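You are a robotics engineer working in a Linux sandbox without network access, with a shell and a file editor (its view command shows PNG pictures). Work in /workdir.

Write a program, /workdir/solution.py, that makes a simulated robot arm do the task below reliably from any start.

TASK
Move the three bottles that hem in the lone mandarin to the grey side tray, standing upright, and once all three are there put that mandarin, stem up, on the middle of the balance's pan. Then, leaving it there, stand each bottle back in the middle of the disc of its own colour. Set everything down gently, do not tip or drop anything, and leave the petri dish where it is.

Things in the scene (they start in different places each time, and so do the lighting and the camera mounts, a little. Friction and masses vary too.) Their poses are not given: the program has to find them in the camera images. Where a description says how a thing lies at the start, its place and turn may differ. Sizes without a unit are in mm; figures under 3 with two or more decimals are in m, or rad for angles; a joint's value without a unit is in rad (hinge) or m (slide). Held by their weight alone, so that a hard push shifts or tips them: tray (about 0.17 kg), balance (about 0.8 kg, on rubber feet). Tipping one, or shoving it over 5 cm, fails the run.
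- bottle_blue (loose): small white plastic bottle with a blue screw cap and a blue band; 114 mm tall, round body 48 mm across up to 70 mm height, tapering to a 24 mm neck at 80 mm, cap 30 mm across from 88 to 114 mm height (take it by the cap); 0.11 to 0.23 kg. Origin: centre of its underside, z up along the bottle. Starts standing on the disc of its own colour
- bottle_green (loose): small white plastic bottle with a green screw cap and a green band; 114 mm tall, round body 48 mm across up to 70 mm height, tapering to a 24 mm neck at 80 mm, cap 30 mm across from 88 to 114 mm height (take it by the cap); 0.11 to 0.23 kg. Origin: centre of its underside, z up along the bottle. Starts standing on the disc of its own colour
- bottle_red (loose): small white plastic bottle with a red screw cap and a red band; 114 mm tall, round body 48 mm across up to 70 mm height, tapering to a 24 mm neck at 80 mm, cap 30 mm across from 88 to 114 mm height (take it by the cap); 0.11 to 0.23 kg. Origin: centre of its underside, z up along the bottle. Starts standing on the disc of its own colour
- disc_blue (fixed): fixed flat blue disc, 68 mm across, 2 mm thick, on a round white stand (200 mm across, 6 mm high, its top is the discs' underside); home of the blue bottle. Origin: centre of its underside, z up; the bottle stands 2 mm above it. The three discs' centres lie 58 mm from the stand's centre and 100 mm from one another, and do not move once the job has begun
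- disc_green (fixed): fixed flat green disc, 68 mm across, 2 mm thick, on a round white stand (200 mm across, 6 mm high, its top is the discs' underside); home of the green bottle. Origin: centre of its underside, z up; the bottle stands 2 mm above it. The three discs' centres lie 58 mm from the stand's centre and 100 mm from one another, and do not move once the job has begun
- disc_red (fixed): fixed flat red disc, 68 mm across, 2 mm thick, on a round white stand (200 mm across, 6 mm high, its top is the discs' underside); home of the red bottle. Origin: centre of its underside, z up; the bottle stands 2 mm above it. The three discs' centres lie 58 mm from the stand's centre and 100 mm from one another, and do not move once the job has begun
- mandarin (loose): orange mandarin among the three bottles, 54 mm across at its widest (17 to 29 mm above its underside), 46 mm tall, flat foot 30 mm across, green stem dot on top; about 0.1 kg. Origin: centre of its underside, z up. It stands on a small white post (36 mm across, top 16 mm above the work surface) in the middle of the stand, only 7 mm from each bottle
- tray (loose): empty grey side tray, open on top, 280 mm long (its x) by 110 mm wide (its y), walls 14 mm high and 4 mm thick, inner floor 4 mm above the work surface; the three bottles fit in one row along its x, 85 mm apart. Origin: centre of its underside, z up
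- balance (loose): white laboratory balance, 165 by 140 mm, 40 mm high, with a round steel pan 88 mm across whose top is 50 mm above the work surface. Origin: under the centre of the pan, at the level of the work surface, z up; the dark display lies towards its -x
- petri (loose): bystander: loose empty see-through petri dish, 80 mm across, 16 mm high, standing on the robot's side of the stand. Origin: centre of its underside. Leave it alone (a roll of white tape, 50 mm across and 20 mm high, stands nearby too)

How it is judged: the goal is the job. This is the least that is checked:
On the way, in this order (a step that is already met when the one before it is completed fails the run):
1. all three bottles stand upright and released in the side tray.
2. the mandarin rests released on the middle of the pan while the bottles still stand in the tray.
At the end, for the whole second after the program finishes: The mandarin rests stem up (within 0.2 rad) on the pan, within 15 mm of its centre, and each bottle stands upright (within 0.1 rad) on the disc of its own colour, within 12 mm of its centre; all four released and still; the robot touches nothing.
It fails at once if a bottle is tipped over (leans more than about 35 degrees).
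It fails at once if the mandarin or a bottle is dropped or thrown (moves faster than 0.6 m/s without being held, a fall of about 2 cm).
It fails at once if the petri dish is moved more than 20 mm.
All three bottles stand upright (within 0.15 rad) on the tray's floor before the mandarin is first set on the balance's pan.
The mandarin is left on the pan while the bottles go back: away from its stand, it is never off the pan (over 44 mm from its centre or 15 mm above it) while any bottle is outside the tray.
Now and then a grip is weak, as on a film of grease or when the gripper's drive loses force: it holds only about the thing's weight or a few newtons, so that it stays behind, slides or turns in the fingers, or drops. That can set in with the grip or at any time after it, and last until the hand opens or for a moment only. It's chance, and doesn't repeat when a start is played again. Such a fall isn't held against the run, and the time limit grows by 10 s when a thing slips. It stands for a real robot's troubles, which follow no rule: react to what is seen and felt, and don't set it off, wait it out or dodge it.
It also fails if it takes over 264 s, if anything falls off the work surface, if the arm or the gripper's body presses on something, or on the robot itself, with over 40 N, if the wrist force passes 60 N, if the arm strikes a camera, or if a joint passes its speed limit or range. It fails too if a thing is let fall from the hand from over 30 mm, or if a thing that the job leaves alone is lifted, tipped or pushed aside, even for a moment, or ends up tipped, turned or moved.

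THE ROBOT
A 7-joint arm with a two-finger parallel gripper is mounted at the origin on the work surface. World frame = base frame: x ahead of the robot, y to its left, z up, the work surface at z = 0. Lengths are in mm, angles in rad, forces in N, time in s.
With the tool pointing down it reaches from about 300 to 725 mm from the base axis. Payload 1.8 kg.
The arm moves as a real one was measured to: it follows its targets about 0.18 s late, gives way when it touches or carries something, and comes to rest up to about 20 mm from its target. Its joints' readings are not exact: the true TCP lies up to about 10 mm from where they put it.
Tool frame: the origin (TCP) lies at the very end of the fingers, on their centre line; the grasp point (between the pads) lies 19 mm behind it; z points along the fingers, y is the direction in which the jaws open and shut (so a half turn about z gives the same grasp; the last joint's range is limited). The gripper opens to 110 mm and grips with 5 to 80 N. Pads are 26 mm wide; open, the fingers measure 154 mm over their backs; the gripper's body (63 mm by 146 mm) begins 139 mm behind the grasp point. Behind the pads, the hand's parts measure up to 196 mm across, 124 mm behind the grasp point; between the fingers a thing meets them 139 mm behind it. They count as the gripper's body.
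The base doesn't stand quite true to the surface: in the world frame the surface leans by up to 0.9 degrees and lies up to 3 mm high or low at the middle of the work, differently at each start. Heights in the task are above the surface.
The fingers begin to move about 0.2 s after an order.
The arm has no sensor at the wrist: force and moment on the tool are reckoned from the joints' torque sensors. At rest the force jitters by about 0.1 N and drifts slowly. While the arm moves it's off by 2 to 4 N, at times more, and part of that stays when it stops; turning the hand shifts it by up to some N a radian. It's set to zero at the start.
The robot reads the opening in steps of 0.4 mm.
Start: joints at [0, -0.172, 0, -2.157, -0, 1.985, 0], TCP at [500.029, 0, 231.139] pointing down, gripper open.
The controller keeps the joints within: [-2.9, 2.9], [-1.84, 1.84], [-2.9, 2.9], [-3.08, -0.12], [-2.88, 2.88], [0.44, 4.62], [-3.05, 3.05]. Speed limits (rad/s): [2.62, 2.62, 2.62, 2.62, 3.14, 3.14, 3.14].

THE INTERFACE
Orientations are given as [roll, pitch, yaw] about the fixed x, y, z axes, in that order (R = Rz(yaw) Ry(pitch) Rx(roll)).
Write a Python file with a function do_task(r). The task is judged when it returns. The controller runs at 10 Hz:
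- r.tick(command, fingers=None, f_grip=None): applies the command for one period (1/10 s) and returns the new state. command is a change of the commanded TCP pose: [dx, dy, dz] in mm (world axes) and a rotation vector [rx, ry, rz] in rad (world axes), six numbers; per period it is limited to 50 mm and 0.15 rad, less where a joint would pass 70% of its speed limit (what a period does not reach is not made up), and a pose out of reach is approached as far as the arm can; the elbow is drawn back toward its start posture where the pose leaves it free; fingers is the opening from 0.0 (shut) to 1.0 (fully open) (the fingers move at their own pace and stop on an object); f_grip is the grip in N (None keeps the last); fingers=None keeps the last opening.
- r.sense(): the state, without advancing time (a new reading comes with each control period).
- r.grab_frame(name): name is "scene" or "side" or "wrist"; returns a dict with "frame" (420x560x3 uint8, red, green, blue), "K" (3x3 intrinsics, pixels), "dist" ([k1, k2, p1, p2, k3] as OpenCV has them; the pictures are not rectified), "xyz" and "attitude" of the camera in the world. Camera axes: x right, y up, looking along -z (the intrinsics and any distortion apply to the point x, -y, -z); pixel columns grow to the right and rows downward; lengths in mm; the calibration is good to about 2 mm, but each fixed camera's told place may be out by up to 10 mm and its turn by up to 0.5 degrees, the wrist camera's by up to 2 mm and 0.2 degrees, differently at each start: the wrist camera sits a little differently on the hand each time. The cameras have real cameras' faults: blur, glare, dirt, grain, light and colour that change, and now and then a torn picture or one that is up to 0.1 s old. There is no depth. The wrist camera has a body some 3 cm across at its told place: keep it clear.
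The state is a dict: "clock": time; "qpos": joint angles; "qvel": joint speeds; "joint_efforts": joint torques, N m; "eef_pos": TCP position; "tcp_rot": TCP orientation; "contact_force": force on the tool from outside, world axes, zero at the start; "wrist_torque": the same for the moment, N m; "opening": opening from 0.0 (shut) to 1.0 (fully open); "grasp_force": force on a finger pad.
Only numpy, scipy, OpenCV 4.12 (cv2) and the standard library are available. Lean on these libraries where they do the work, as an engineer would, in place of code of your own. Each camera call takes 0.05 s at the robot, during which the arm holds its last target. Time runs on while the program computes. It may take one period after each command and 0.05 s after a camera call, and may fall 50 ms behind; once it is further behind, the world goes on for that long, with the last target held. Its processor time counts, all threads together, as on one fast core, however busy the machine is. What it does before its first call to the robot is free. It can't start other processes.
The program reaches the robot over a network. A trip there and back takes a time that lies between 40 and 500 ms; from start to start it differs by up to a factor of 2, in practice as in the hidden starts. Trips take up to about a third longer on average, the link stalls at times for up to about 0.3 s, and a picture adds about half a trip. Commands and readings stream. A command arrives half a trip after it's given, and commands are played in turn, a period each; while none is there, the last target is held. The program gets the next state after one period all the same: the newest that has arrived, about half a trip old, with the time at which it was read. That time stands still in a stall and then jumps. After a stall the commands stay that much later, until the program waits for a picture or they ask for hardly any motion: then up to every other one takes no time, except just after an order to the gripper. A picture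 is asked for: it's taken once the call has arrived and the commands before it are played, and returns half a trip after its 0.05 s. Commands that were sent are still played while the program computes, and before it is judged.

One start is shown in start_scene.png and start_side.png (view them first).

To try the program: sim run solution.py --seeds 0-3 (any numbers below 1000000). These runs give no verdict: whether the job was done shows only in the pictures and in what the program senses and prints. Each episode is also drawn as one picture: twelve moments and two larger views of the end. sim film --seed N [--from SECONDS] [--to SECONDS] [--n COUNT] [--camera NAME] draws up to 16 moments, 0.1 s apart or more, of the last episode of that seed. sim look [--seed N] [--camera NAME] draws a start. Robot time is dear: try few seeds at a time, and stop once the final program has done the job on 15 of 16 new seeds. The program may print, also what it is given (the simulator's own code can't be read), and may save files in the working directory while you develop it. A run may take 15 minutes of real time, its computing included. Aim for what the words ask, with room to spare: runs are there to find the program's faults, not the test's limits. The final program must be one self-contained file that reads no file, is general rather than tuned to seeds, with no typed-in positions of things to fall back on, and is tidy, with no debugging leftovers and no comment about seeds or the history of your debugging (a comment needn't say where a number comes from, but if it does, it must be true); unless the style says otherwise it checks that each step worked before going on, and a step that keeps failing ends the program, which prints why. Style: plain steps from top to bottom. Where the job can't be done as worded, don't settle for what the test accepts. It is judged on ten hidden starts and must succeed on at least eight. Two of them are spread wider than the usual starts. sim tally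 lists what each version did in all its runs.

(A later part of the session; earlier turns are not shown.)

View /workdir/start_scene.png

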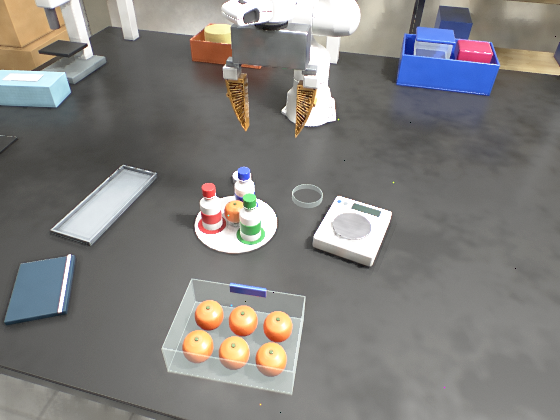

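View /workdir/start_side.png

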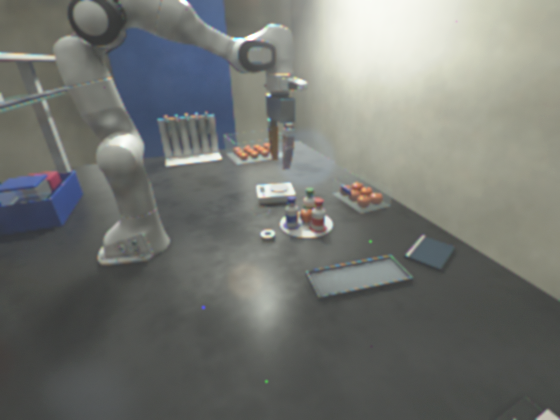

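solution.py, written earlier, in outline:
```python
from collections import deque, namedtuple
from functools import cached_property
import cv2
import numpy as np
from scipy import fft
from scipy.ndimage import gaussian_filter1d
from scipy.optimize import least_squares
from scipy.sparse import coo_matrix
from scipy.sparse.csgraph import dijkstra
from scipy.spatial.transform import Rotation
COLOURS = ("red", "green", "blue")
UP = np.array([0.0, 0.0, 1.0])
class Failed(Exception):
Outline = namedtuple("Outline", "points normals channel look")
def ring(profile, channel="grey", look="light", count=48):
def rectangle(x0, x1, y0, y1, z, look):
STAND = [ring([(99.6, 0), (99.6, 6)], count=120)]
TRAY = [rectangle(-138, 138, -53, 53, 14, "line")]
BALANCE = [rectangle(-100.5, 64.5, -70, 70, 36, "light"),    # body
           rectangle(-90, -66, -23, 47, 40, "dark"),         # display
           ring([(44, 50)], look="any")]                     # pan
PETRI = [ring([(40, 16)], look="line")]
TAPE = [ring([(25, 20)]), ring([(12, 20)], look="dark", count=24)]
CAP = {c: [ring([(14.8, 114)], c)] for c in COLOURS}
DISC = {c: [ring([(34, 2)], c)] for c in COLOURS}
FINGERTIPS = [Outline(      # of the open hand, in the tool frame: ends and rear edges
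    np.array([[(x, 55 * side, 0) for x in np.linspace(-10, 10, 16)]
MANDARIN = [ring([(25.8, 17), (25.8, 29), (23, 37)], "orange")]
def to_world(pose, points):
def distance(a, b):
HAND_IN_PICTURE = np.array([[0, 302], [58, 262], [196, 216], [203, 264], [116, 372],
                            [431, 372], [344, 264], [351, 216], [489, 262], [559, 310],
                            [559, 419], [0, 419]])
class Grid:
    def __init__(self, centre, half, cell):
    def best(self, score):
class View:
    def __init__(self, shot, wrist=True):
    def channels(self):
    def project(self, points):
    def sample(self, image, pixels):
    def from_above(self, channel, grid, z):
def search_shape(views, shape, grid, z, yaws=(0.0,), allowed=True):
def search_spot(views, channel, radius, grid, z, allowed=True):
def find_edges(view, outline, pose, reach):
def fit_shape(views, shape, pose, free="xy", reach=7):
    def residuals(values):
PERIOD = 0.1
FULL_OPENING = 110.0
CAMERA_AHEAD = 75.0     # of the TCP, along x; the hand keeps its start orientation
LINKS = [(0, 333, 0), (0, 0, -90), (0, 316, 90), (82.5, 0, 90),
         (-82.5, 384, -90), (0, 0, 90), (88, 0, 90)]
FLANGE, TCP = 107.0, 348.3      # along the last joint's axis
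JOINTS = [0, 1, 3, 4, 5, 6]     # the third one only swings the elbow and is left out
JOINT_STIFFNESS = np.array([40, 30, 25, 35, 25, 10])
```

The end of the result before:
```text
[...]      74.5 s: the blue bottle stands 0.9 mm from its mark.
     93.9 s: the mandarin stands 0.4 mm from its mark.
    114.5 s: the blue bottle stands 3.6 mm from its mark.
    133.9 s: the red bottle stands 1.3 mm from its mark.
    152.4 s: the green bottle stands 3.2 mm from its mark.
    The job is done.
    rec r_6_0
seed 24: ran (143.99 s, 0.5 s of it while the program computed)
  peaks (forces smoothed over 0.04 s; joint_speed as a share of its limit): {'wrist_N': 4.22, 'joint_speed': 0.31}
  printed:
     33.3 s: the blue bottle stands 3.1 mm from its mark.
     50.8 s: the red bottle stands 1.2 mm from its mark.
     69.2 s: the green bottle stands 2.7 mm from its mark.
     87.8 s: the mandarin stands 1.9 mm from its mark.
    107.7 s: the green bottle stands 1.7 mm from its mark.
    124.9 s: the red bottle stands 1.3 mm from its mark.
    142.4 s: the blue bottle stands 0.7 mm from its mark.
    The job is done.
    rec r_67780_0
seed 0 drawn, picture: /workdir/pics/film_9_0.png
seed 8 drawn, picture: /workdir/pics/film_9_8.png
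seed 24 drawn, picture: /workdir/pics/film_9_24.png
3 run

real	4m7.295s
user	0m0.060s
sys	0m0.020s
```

```bash
cd /workdir; cat > sm.py <<'E'
import pickle,sys,numpy as np
from solution import *
np.set_printoptions(precision=1,suppress=True,linewidth=220)
for name in sys.argv[1:]:
    log,fr,ev=pickle.load(open(f'data/{name}.pkl','rb'));print('==',name,'trip',round(fr[1]['state']['clock']-fr[0]['state']['clock'],2))
    fits={}
    for e in ev:
        if e[0]=='fit': fits.setdefault(e[2][:3],[]).append(round(e[5],2))
    print({k:[float(x) for x in v] for k,v in fits.items()})
    print('spots',[round(e[3][1]) for e in ev if e[0]=='spot' and fr[e[1]]['who'].startswith('find')])
    S=[l[4] for l in log];W=[l[0] for l in log];z=np.array([s['eef_pos'][2] for s in S]);F=np.array([s['contact_force'][2] for s in S])
    for i in range(1,len(log)):
        s=S[i];rv=(Rotation.from_euler('xyz',s['tcp_rot'])*Rotation.from_euler('x',np.pi)).as_rotvec()[:2]*1000
        if W[i-1].startswith('grasp') and not W[i].startswith('grasp'):
            print(f"{s['clock']:.0f} grasp",log[i-1][1],'e',s['eef_pos']-log[i-1][1],rv,'open',round(s['opening']*110,1),round(s['grasp_force']),end=' | ');g=i
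        if W[i]=='let_go':
            k=[j for j in range(g,i) if W[j].startswith('set_down')]
            gf=[S[j]['grasp_force'] for j in range(g,i+1)];op=[S[j]['opening']*110 for j in range(g,i+1)]
            if not k: print('NO SET');continue
            print('set',log[i][1],'e',s['eef_pos']-log[i][1],rv,'dz-min goal',round(z[i]-min(log[j][1][2] for j in k),1),'dur',len(k)/10,'Ffree',round(np.median(F[k]),1),'Fend',round(F[i],1),'sank',round(z[i]-z[i:i+10].min(),1),'gf',round(min(gf)),'op',round(min(op),1))
E
python3 sm.py r_60944_0 r_6_0 r_67780_0; python3 an.py r_60944_0 51.5 56;python3 an.py r_60944_0 im
```

View /workdir/m0.png

View /workdir/pics/film_9_8.png

```text
== r_60944_0 trip 0.53
{'tip': [0.95], 'bal': [0.79], 'tra': [0.96], 'sta': [0.94], 'cap': [0.81, 1.0, 0.9, 0.96, 0.69, 0.71, 0.85, 0.83, 0.75, 0.94, 0.94, 1.0, 0.85], 'dis': [0.88, 0.79, 0.62], 'man': [0.85, 1.0]}
spots [58, 54, 49, 58, 55, 62, 38, 57, 37, 62, 43, 46, 63, 60, 59, 53, 64]
22 grasp [571.1  24.5 102.6] e [-0.2 -1.2  0.2] [-1.2  1.9] open 27.0 30 | set [654.8 228.3 101. ] e [ 0.9 -0.7 -0. ] [-1.9 -3.7] dz-min goal 10.4 dur 3.3 Ffree -1.6 Fend 2.9 sank 0.0 gf 30 op 27.0
38 grasp [467.8  20.  102.6] e [-1.  -0.4 -0.2] [-2.5  3.9] open 27.0 30 | set [484.2 234.1 100.3] e [ 0.9  0.2 -0. ] [-0. -4.] dz-min goal 10.1 dur 3.1 Ffree -1.3 Fend 2.6 sank 0.0 gf 30 op 27.0
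53 grasp [522.2 -69.6 102.6] e [-0.7  0.3 -0.9] [-0.1  3.3] open 28.4 5 | NO SET
59 grasp [522.2 -70.8 102.6] e [-0.5  0.1 -0.8] [-0.2  2.7] open 25.9 30 | set [569.6 231.2 100.4] e [ 0.9  0.1 -0. ] [ 0.5 -4.1] dz-min goal 10.8 dur 3.2 Ffree -1.2 Fend 3.0 sank 0.1 gf 30 op 25.9
78 grasp [520.8  -8.1  34.6] e [-0.  -0.2  0.3] [-0.4  1.5] open 49.8 20 | set [ 500.1 -391.3   67. ] e [-0.1 -0.4 -0. ] [-2.8 -0.5] dz-min goal 9.5 dur 2.5 Ffree -1.0 Fend 2.9 sank 0.1 gf 20 op 49.8
96 grasp [571.4 230.4  98.4] e [-0.1  0.3  0.1] [-0.1  2. ] open 25.9 30 | set [521.6 -67.7  99.8] e [ 1.  -0.6  0. ] [-2.2 -2.2] dz-min goal 5.0 dur 3.7 Ffree -1.2 Fend 1.2 sank 0.0 gf 30 op 25.9
113 grasp [486.4 234.1  98.4] e [-1.  -0.9 -0.9] [-4.4  3. ] open 25.9 30 | set [470.9  16.9  99.7] e [ 1.3 -0.  -0. ] [-1.1 -3.5] dz-min goal 5.9 dur 3.4 Ffree -1.2 Fend 1.9 sank 0.0 gf 30 op 25.9
128 grasp [655.2 227.1  98.4] e [-0.7 -1.3 -1. ] [-5.3  2.4] open 25.9 30 | set [569.5  19.   99.2] e [ 0.9 -0.2  0. ] [ 0.2 -2.7] dz-min goal 5.5 dur 3.6 Ffree -1.8 Fend 0.9 sank 0.0 gf 30 op 25.9
== r_6_0 trip 0.86
{'tip': [1.0], 'bal': [0.9], 'tra': [1.0], 'sta': [0.95], 'cap': [0.92, 1.0, 1.0, 1.0, 0.98, 1.0, 0.98, 1.0, 1.0, 1.0, 1.0, 0.98], 'dis': [0.9, 0.85, 0.9], 'man': [0.83, 1.0]}
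spots [66, 67, 64, 65, 66, 63, 65, 41, 66, 45, 62, 66, 66, 65, 67, 67]
25 grasp [603.7  -3.6  97.7] e [-0.2  0.6  0.5] [-0.2  1.5] open 27.0 30 | set [437.4 324.8  94.4] e [ 0.7 -0.5 -0. ] [-1.7 -5.5] dz-min goal 9.2 dur 3.3 Ffree -1.6 Fend 2.1 sank 0.1 gf 30 op 27.0
43 grasp [534.4 -76.9  97.7] e [0.1 0.6 0.2] [3.9 1.8] open 27.0 30 | set [522.6 320.8  93.8] e [ 1.   0.6 -0. ] [ 2.5 -2.6] dz-min goal 8.9 dur 3.6 Ffree -1.0 Fend 3.5 sank 0.1 gf 30 op 27.0
62 grasp [633.  -99.8  97.7] e [-0.6  0.1 -0.9] [0.1 2. ] open 27.0 30 | set [606.8 316.8  92.5] e [ 0.3  0.7 -0. ] [ 3.2 -0.2] dz-min goal 8.7 dur 3.3 Ffree -1.5 Fend 2.1 sank 0.1 gf 30 op 27.0
84 grasp [591.  -59.   29.7] e [-0.3 -0.7  0.5] [-1.8  2.1] open 50.8 20 | set [ 476.3 -353.3   65.7] e [ 0.8  0.5 -0. ] [ 2.5 -3. ] dz-min goal 9.8 dur 2.3 Ffree -1.0 Fend 2.3 sank 0.1 gf 20 op 50.8
102 grasp [608.5 316.9  92.7] e [-0.7  2.2 -0.3] [6.8 4.1] open 27.0 30 | set [ 632.2 -104.3   96.6] e [ 2.  -1.7 -0. ] [-3.9 -3.7] dz-min goal 7.2 dur 3.5 Ffree -1.0 Fend 2.4 sank 0.1 gf 30 op 27.0
122 grasp [523.5 319.8  92.7] e [-0.1 -0.5  0.1] [-5.2  1.4] open 27.0 30 | set [535.9 -77.9  97.1] e [ 1.6 -0.4  0. ] [-1.  -5.1] dz-min goal 7.3 dur 3.7 Ffree -1.1 Fend 1.5 sank 0.0 gf 30 op 27.0
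141 grasp [438.6 322.8  92.7] e [-0.5 -1.5  0.5] [-7.  -0.7] open 27.0 30 | set [606.4  -7.5  97.4] e [ 1.3  1.2 -0. ] [ 0.7 -3.7] dz-min goal 7.2 dur 3.5 Ffree -0.9 Fend 2.7 sank 0.1 gf 30 op 27.0
== r_67780_0 trip 0.67
{'tip': [1.0], 'bal': [0.8], 'tra': [0.92], 'sta': [0.93], 'cap': [1.0, 0.81, 0.9, 0.83, 0.92, 0.94, 0.94, 0.98, 0.92, 1.0, 0.85, 0.94], 'dis': [0.85, 0.6, 0.88], 'man': [0.81, 1.0]}
spots [66, 33, 65, 62, 65, 62, 68, 29, 67, 47, 60, 63, 66, 65, 43, 66]
22 grasp [619.2  69.4 102.2] e [-0.9  0.1 -0.7] [-0.2  3.4] open 27.0 30 | set [406.1 376.3  99. ] e [ 1.3  0.1 -0. ] [-0.7 -4.8] dz-min goal 9.3 dur 3.2 Ffree -1.6 Fend 2.8 sank 0.0 gf 30 op 27.0
40 grasp [707.5 122.1 102.2] e [-0.1 -1.8  0.6] [-9.1 -0.2] open 27.0 30 | set [490.9 363.5  98.8] e [ 0.5 -0.5 -0. ] [-2.2 -2.5] dz-min goal 7.9 dur 3.2 Ffree -1.7 Fend 1.6 sank 0.1 gf 30 op 27.0
58 grasp [705.5  19.9 102.2] e [-0.1 -2.2 -0.7] [-8.2  1.2] open 27.0 30 | set [574.9 350.7  99.9] e [ 1.8  0.2 -0. ] [-3.6 -6.8] dz-min goal 10.1 dur 3.2 Ffree -1.0 Fend 1.8 sank 0.1 gf 30 op 27.0
78 grasp [676.6  70.9  34.2] e [0.2 0.9 0.7] [2.  0.5] open 50.8 20 | set [ 572.2 -300.9   63.7] e [1.  1.3 0. ] [ 4.  -4.1] dz-min goal 8.5 dur 2.4 Ffree -1.0 Fend 1.4 sank 0.2 gf 20 op 50.8
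96 grasp [577.8 351.2  98.4] e [-0.5  1.7 -0.4] [3.4 4.5] open 27.0 30 | set [706.8  18.4  99.2] e [-0.7 -0.3  0. ] [-0.8 -0.7] dz-min goal 5.5 dur 3.8 Ffree -0.9 Fend 1.5 sank 0.0 gf 30 op 27.0
114 grasp [491.6 362.2  98.4] e [-0.  -0.2  0. ] [-3.7 -0.2] open 27.0 30 | set [719.7 121.  102.6] e [ 1.  -0.4 -0. ] [-3.5 -0.9] dz-min goal 8.4 dur 3.0 Ffree -2.0 Fend 1.3 sank 0.1 gf 30 op 27.0
131 grasp [409.9 374.6  98.4] e [ 0.1 -0.4  0.3] [-2.5  0.3] open 27.0 30 | set [624.1  69.9 101.6] e [ 0.8 -0.2 -0. ] [-2.9 -1.6] dz-min goal 7.1 dur 3.3 Ffree -1.6 Fend 1.8 sank 0.1 gf 30 op 27.0
445 51.5 grasp/move [522.2 -69.6 102.6] e [-0.3 -0.3 23.5] z 126.1 tilt [-2.1  0.9] off [ 3.4  2.  -0.9] F [-0.1  0.6  0.4] 62.0 0.0
446 51.6 grasp/wait [522.2 -69.6 102.6] e [-0.3 -0.3 18.2] z 120.8 tilt [-2.1  0.9] off [ 3.4  2.  -0.9] F [-0.   0.2  0.4] 62.0 0.0
447 51.8 grasp/wait [522.2 -69.6 102.6] e [-0.4 -0.3 12. ] z 114.7 tilt [-2.   0.8] off [ 3.6  1.9 -0.8] F [ 0.2 -0.4  0. ] 62.0 0.0
448 51.9 grasp/wait [522.2 -69.6 102.6] e [-0.4 -0.3  8. ] z 110.6 tilt [-2.   0.9] off [ 3.9  1.8 -0.7] F [-0.3  0.  -0.6] 62.0 0.0
449 52.0 grasp/wait [522.2 -69.6 102.6] e [-0.6 -0.3  3. ] z 105.6 tilt [-2.1  1.8] off [ 4.3  1.7 -0.5] F [-1.4 -0.1 -0.8] 62.0 0.0
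450 52.1 grasp/wait [522.2 -69.6 102.6] e [-0.8 -0.4  0.3] z 102.9 tilt [-2.2  3. ] off [ 4.3  1.7 -0.5] F [-0.9 -0.  -1.6] 62.0 0.0
451 52.2 grasp [522.2 -69.6 102.6] e [-0.8 -0.4 -0.6] z 102.0 tilt [-2.1  3.6] off [ 4.3  1.7 -0.5] F [-1.2 -0.5 -1.5] 62.0 0.0
452 52.3 grasp/wait [522.2 -69.6 102.6] e [-0.8 -0.4 -0.7] z 102.0 tilt [-2.   3.4] off [ 4.3  1.7 -0.5] F [-1.2 -0.5 -1.8] 62.0 0.0
453 52.4 grasp/wait [522.2 -69.6 102.6] e [-0.7 -0.4 -0.7] z 102.0 tilt [-1.8  3.3] off [ 4.3  1.7 -0.5] F [-1.2 -0.6 -1.8] 62.0 0.0
454 52.4 grasp/wait [522.2 -69.6 102.6] e [-0.7 -0.4 -0.7] z 102.0 tilt [-1.7  3.3] off [ 4.3  1.7 -0.5] F [-1.3 -0.5 -1.7] 62.0 0.0
455 52.6 grasp/wait [522.2 -69.6 102.6] e [-0.7 -0.3 -0.7] z 102.0 tilt [-1.5  3.3] off [ 4.3  1.7 -0.5] F [-1.1 -0.7 -1.5] 62.0 0.0
456 52.7 grasp/wait [522.2 -69.6 102.6] e [-0.7 -0.3 -0.7] z 101.9 tilt [-1.3  3.3] off [ 4.3  1.7 -0.4] F [-0.8 -0.8 -2. ] 50.5 0.0
457 52.8 grasp/wait [522.2 -69.6 102.6] e [-0.7 -0.1 -0.7] z 101.9 tilt [-0.8  3.2] off [ 4.3  1.7 -0.4] F [-0.7 -0.7 -3. ] 27.0 30.0
458 52.9 grasp/wait [522.2 -69.6 102.6] e [-0.7 -0.1 -0.8] z 101.8 tilt [-0.7  3.3] off [ 4.3  1.7 -0.4] F [-0.7 -0.5 -1.4] 27.0 30.0
459 53.0 grasp/wait [522.2 -69.6 102.6] e [-0.7 -0.1 -0.9] z 101.8 tilt [-0.5  3.3] off [ 4.3  1.7 -0.4] F [-0.6 -0.4 -2. ] 28.0 6.6
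460 53.1 grasp/wait [522.2 -69.6 102.6] e [-0.7  0.2 -0.9] z 101.8 tilt [-0.4  3.3] off [ 4.3  1.7 -0.4] F [-0.6 -0.2 -1.8] 28.4 5.3
461 53.2 grasp/wait [522.2 -69.6 102.6] e [-0.7  0.3 -0.9] z 101.8 tilt [-0.2  3.3] off [ 4.3  1.7 -0.4] F [-0.5 -0.2 -1.5] 28.4 5.3
462 53.3 let_go [522.2 -69.6 102.6] e [-0.7  0.3 -0.9] z 101.8 tilt [-0.1  3.3] off [ 4.3  1.7 -0.4] F [-0.4 -0.3 -1.3] 28.4 5.3
463 53.4 let_go/wait [522.2 -69.6 102.6] e [-0.7  0.3 -0.9] z 101.8 tilt [0.  3.3] off [ 4.3  1.7 -0.4] F [-0.4 -0.2 -1.3] 28.4 5.3
464 53.5 let_go/wait [522.2 -69.6 102.6] e [-0.7  0.3 -0.9] z 101.7 tilt [0.2 3.3] off [ 4.3  1.7 -0.4] F [-0.5 -0.  -1.2] 28.4 5.3
465 53.6 let_go/wait [522.2 -69.6 102.6] e [-0.7  0.3 -0.9] z 101.7 tilt [0.3 3.3] off [ 4.3  1.7 -0.4] F [-0.4 -0.2 -1.3] 28.4 5.3
466 53.6 let_go/wait [522.2 -69.6 102.6] e [-0.7  0.4 -0.9] z 101.7 tilt [0.4 3.3] off [ 4.3  1.7 -0.4] F [-0.5 -0.3 -1.3] 28.4 5.3
467 53.8 let_go/wait [522.2 -69.6 102.6] e [-0.7  0.4 -0.9] z 101.7 tilt [0.5 3.3] off [ 4.3  1.7 -0.4] F [-0.6 -0.4 -1. ] 35.0 0.0
468 53.9 let_go/wait [522.2 -69.6 102.6] e [-0.7  0.3 -0.9] z 101.7 tilt [0.6 3.2] off [ 4.3  1.7 -0.4] F [-0.7 -0.5 -0.9] 59.2 0.0
469 54.0 let_go/move [522.2 -69.6 103.9] e [-0.7  0.2 -2.2] z 101.7 tilt [0.7 3.2] off [-5.7  2.9  8.8] F [-0.3 -0.5 -0.9] 61.3 0.0
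470 54.1 let_go/move [522.2 -69.6 108.5] e [-0.7  0.1 -6.7] z 101.7 tilt [0.8 3.2] off [-4.7  1.   9.5] F [-0.6 -0.6 -0.8] 62.0 0.0
471 54.2 let_go/move [522.2 -69.6 116.4] e [ -0.7   0.2 -14.6] z 101.7 tilt [0.9 3.2] off [-5.1 -1.6  9.5] F [-0.4 -0.4 -0.6] 62.0 0.0
472 54.3 let_go/move [522.2 -69.6 125.5] e [ -0.7   0.2 -23.8] z 101.7 tilt [1.  3.1] off [-5.1 -1.6  9.5] F [-0.5 -0.6 -0.6] 62.0 0.0
473 54.4 let_go/move [522.2 -69.6 134.6] e [ -0.7   0.2 -32.9] z 101.7 tilt [1.1 3.1] off [-5.1 -1.6  9.5] F [-0.6 -0.3 -0.5] 62.0 0.0
474 54.5 let_go/move [522.2 -69.6 143.8] e [ -1.    0.3 -41.4] z 102.3 tilt [1.3 3.9] off [-5.1 -1.6  9.5] F [-0.4  0.3 -1.1] 62.0 0.0
475 54.6 let_go/move [522.2 -69.6 152.9] e [ -1.4   0.4 -47.6] z 105.3 tilt [1.9 6. ] off [-5.1 -1.6  9.5] F [-0.6  0.1 -1.9] 62.0 0.0
476 54.7 let_go/move [522.2 -69.6 160.8] e [ -1.2   0.5 -48.7] z 112.1 tilt [2.7 7.5] off [-5.1 -1.6  9.5] F [-0.4  0.3 -1.2] 62.0 0.0
477 54.8 let_go/move [522.2 -69.6 165.4] e [ -0.8   0.5 -45.2] z 120.2 tilt [3.5 7.7] off [-5.2 -1.6  9.5] F [-0.5  0.7 -1.3] 62.0 0.0
478 54.9 let_go/move [522.2 -69.6 166.6] e [ -0.4   0.6 -35.5] z 131.2 tilt [4.3 6.8] off [-5.3 -1.7  9.5] F [-1.1  1.1 -0.5] 62.0 0.0
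479 55.0 find/see/travel [522.2 -69.6 166.6] e [ -0.2   0.8 -26. ] z 140.6 tilt [4.9 5.8] off [-5.4 -1.7  9.5] F [-1.3  0.5 -1.2] 62.0 0.0
480 55.1 find/see/look/wait [522.2 -69.6 166.6] e [ -0.3   1.  -16.1] z 150.5 tilt [5.4 4.9] off [-5.5 -1.7  9.5] F [ 0.2  0.6 -1.1] 62.0 0.0
481 55.2 find/see/look/wait [522.2 -69.6 166.6] e [-0.3  1.1 -6.8] z 159.9 tilt [5.6 3.6] off [-5.6 -1.7  9.4] F [-0.5  0.3 -1.1] 62.0 0.0
482 55.3 find/see/look/wait [522.2 -69.6 166.6] e [-0.2  1.1 -0.5] z 166.1 tilt [5.5 1.8] off [-5.7 -1.7  9.4] F [-0.3  1.4 -0.7] 62.0 0.0
483 55.4 find/see/look/wait [522.2 -69.6 166.6] e [-0.1  1.   2.4] z 169.0 tilt [5.3 0.4] off [-5.8 -1.7  9.4] F [-0.1  1.7 -0. ] 62.0 0.0
```

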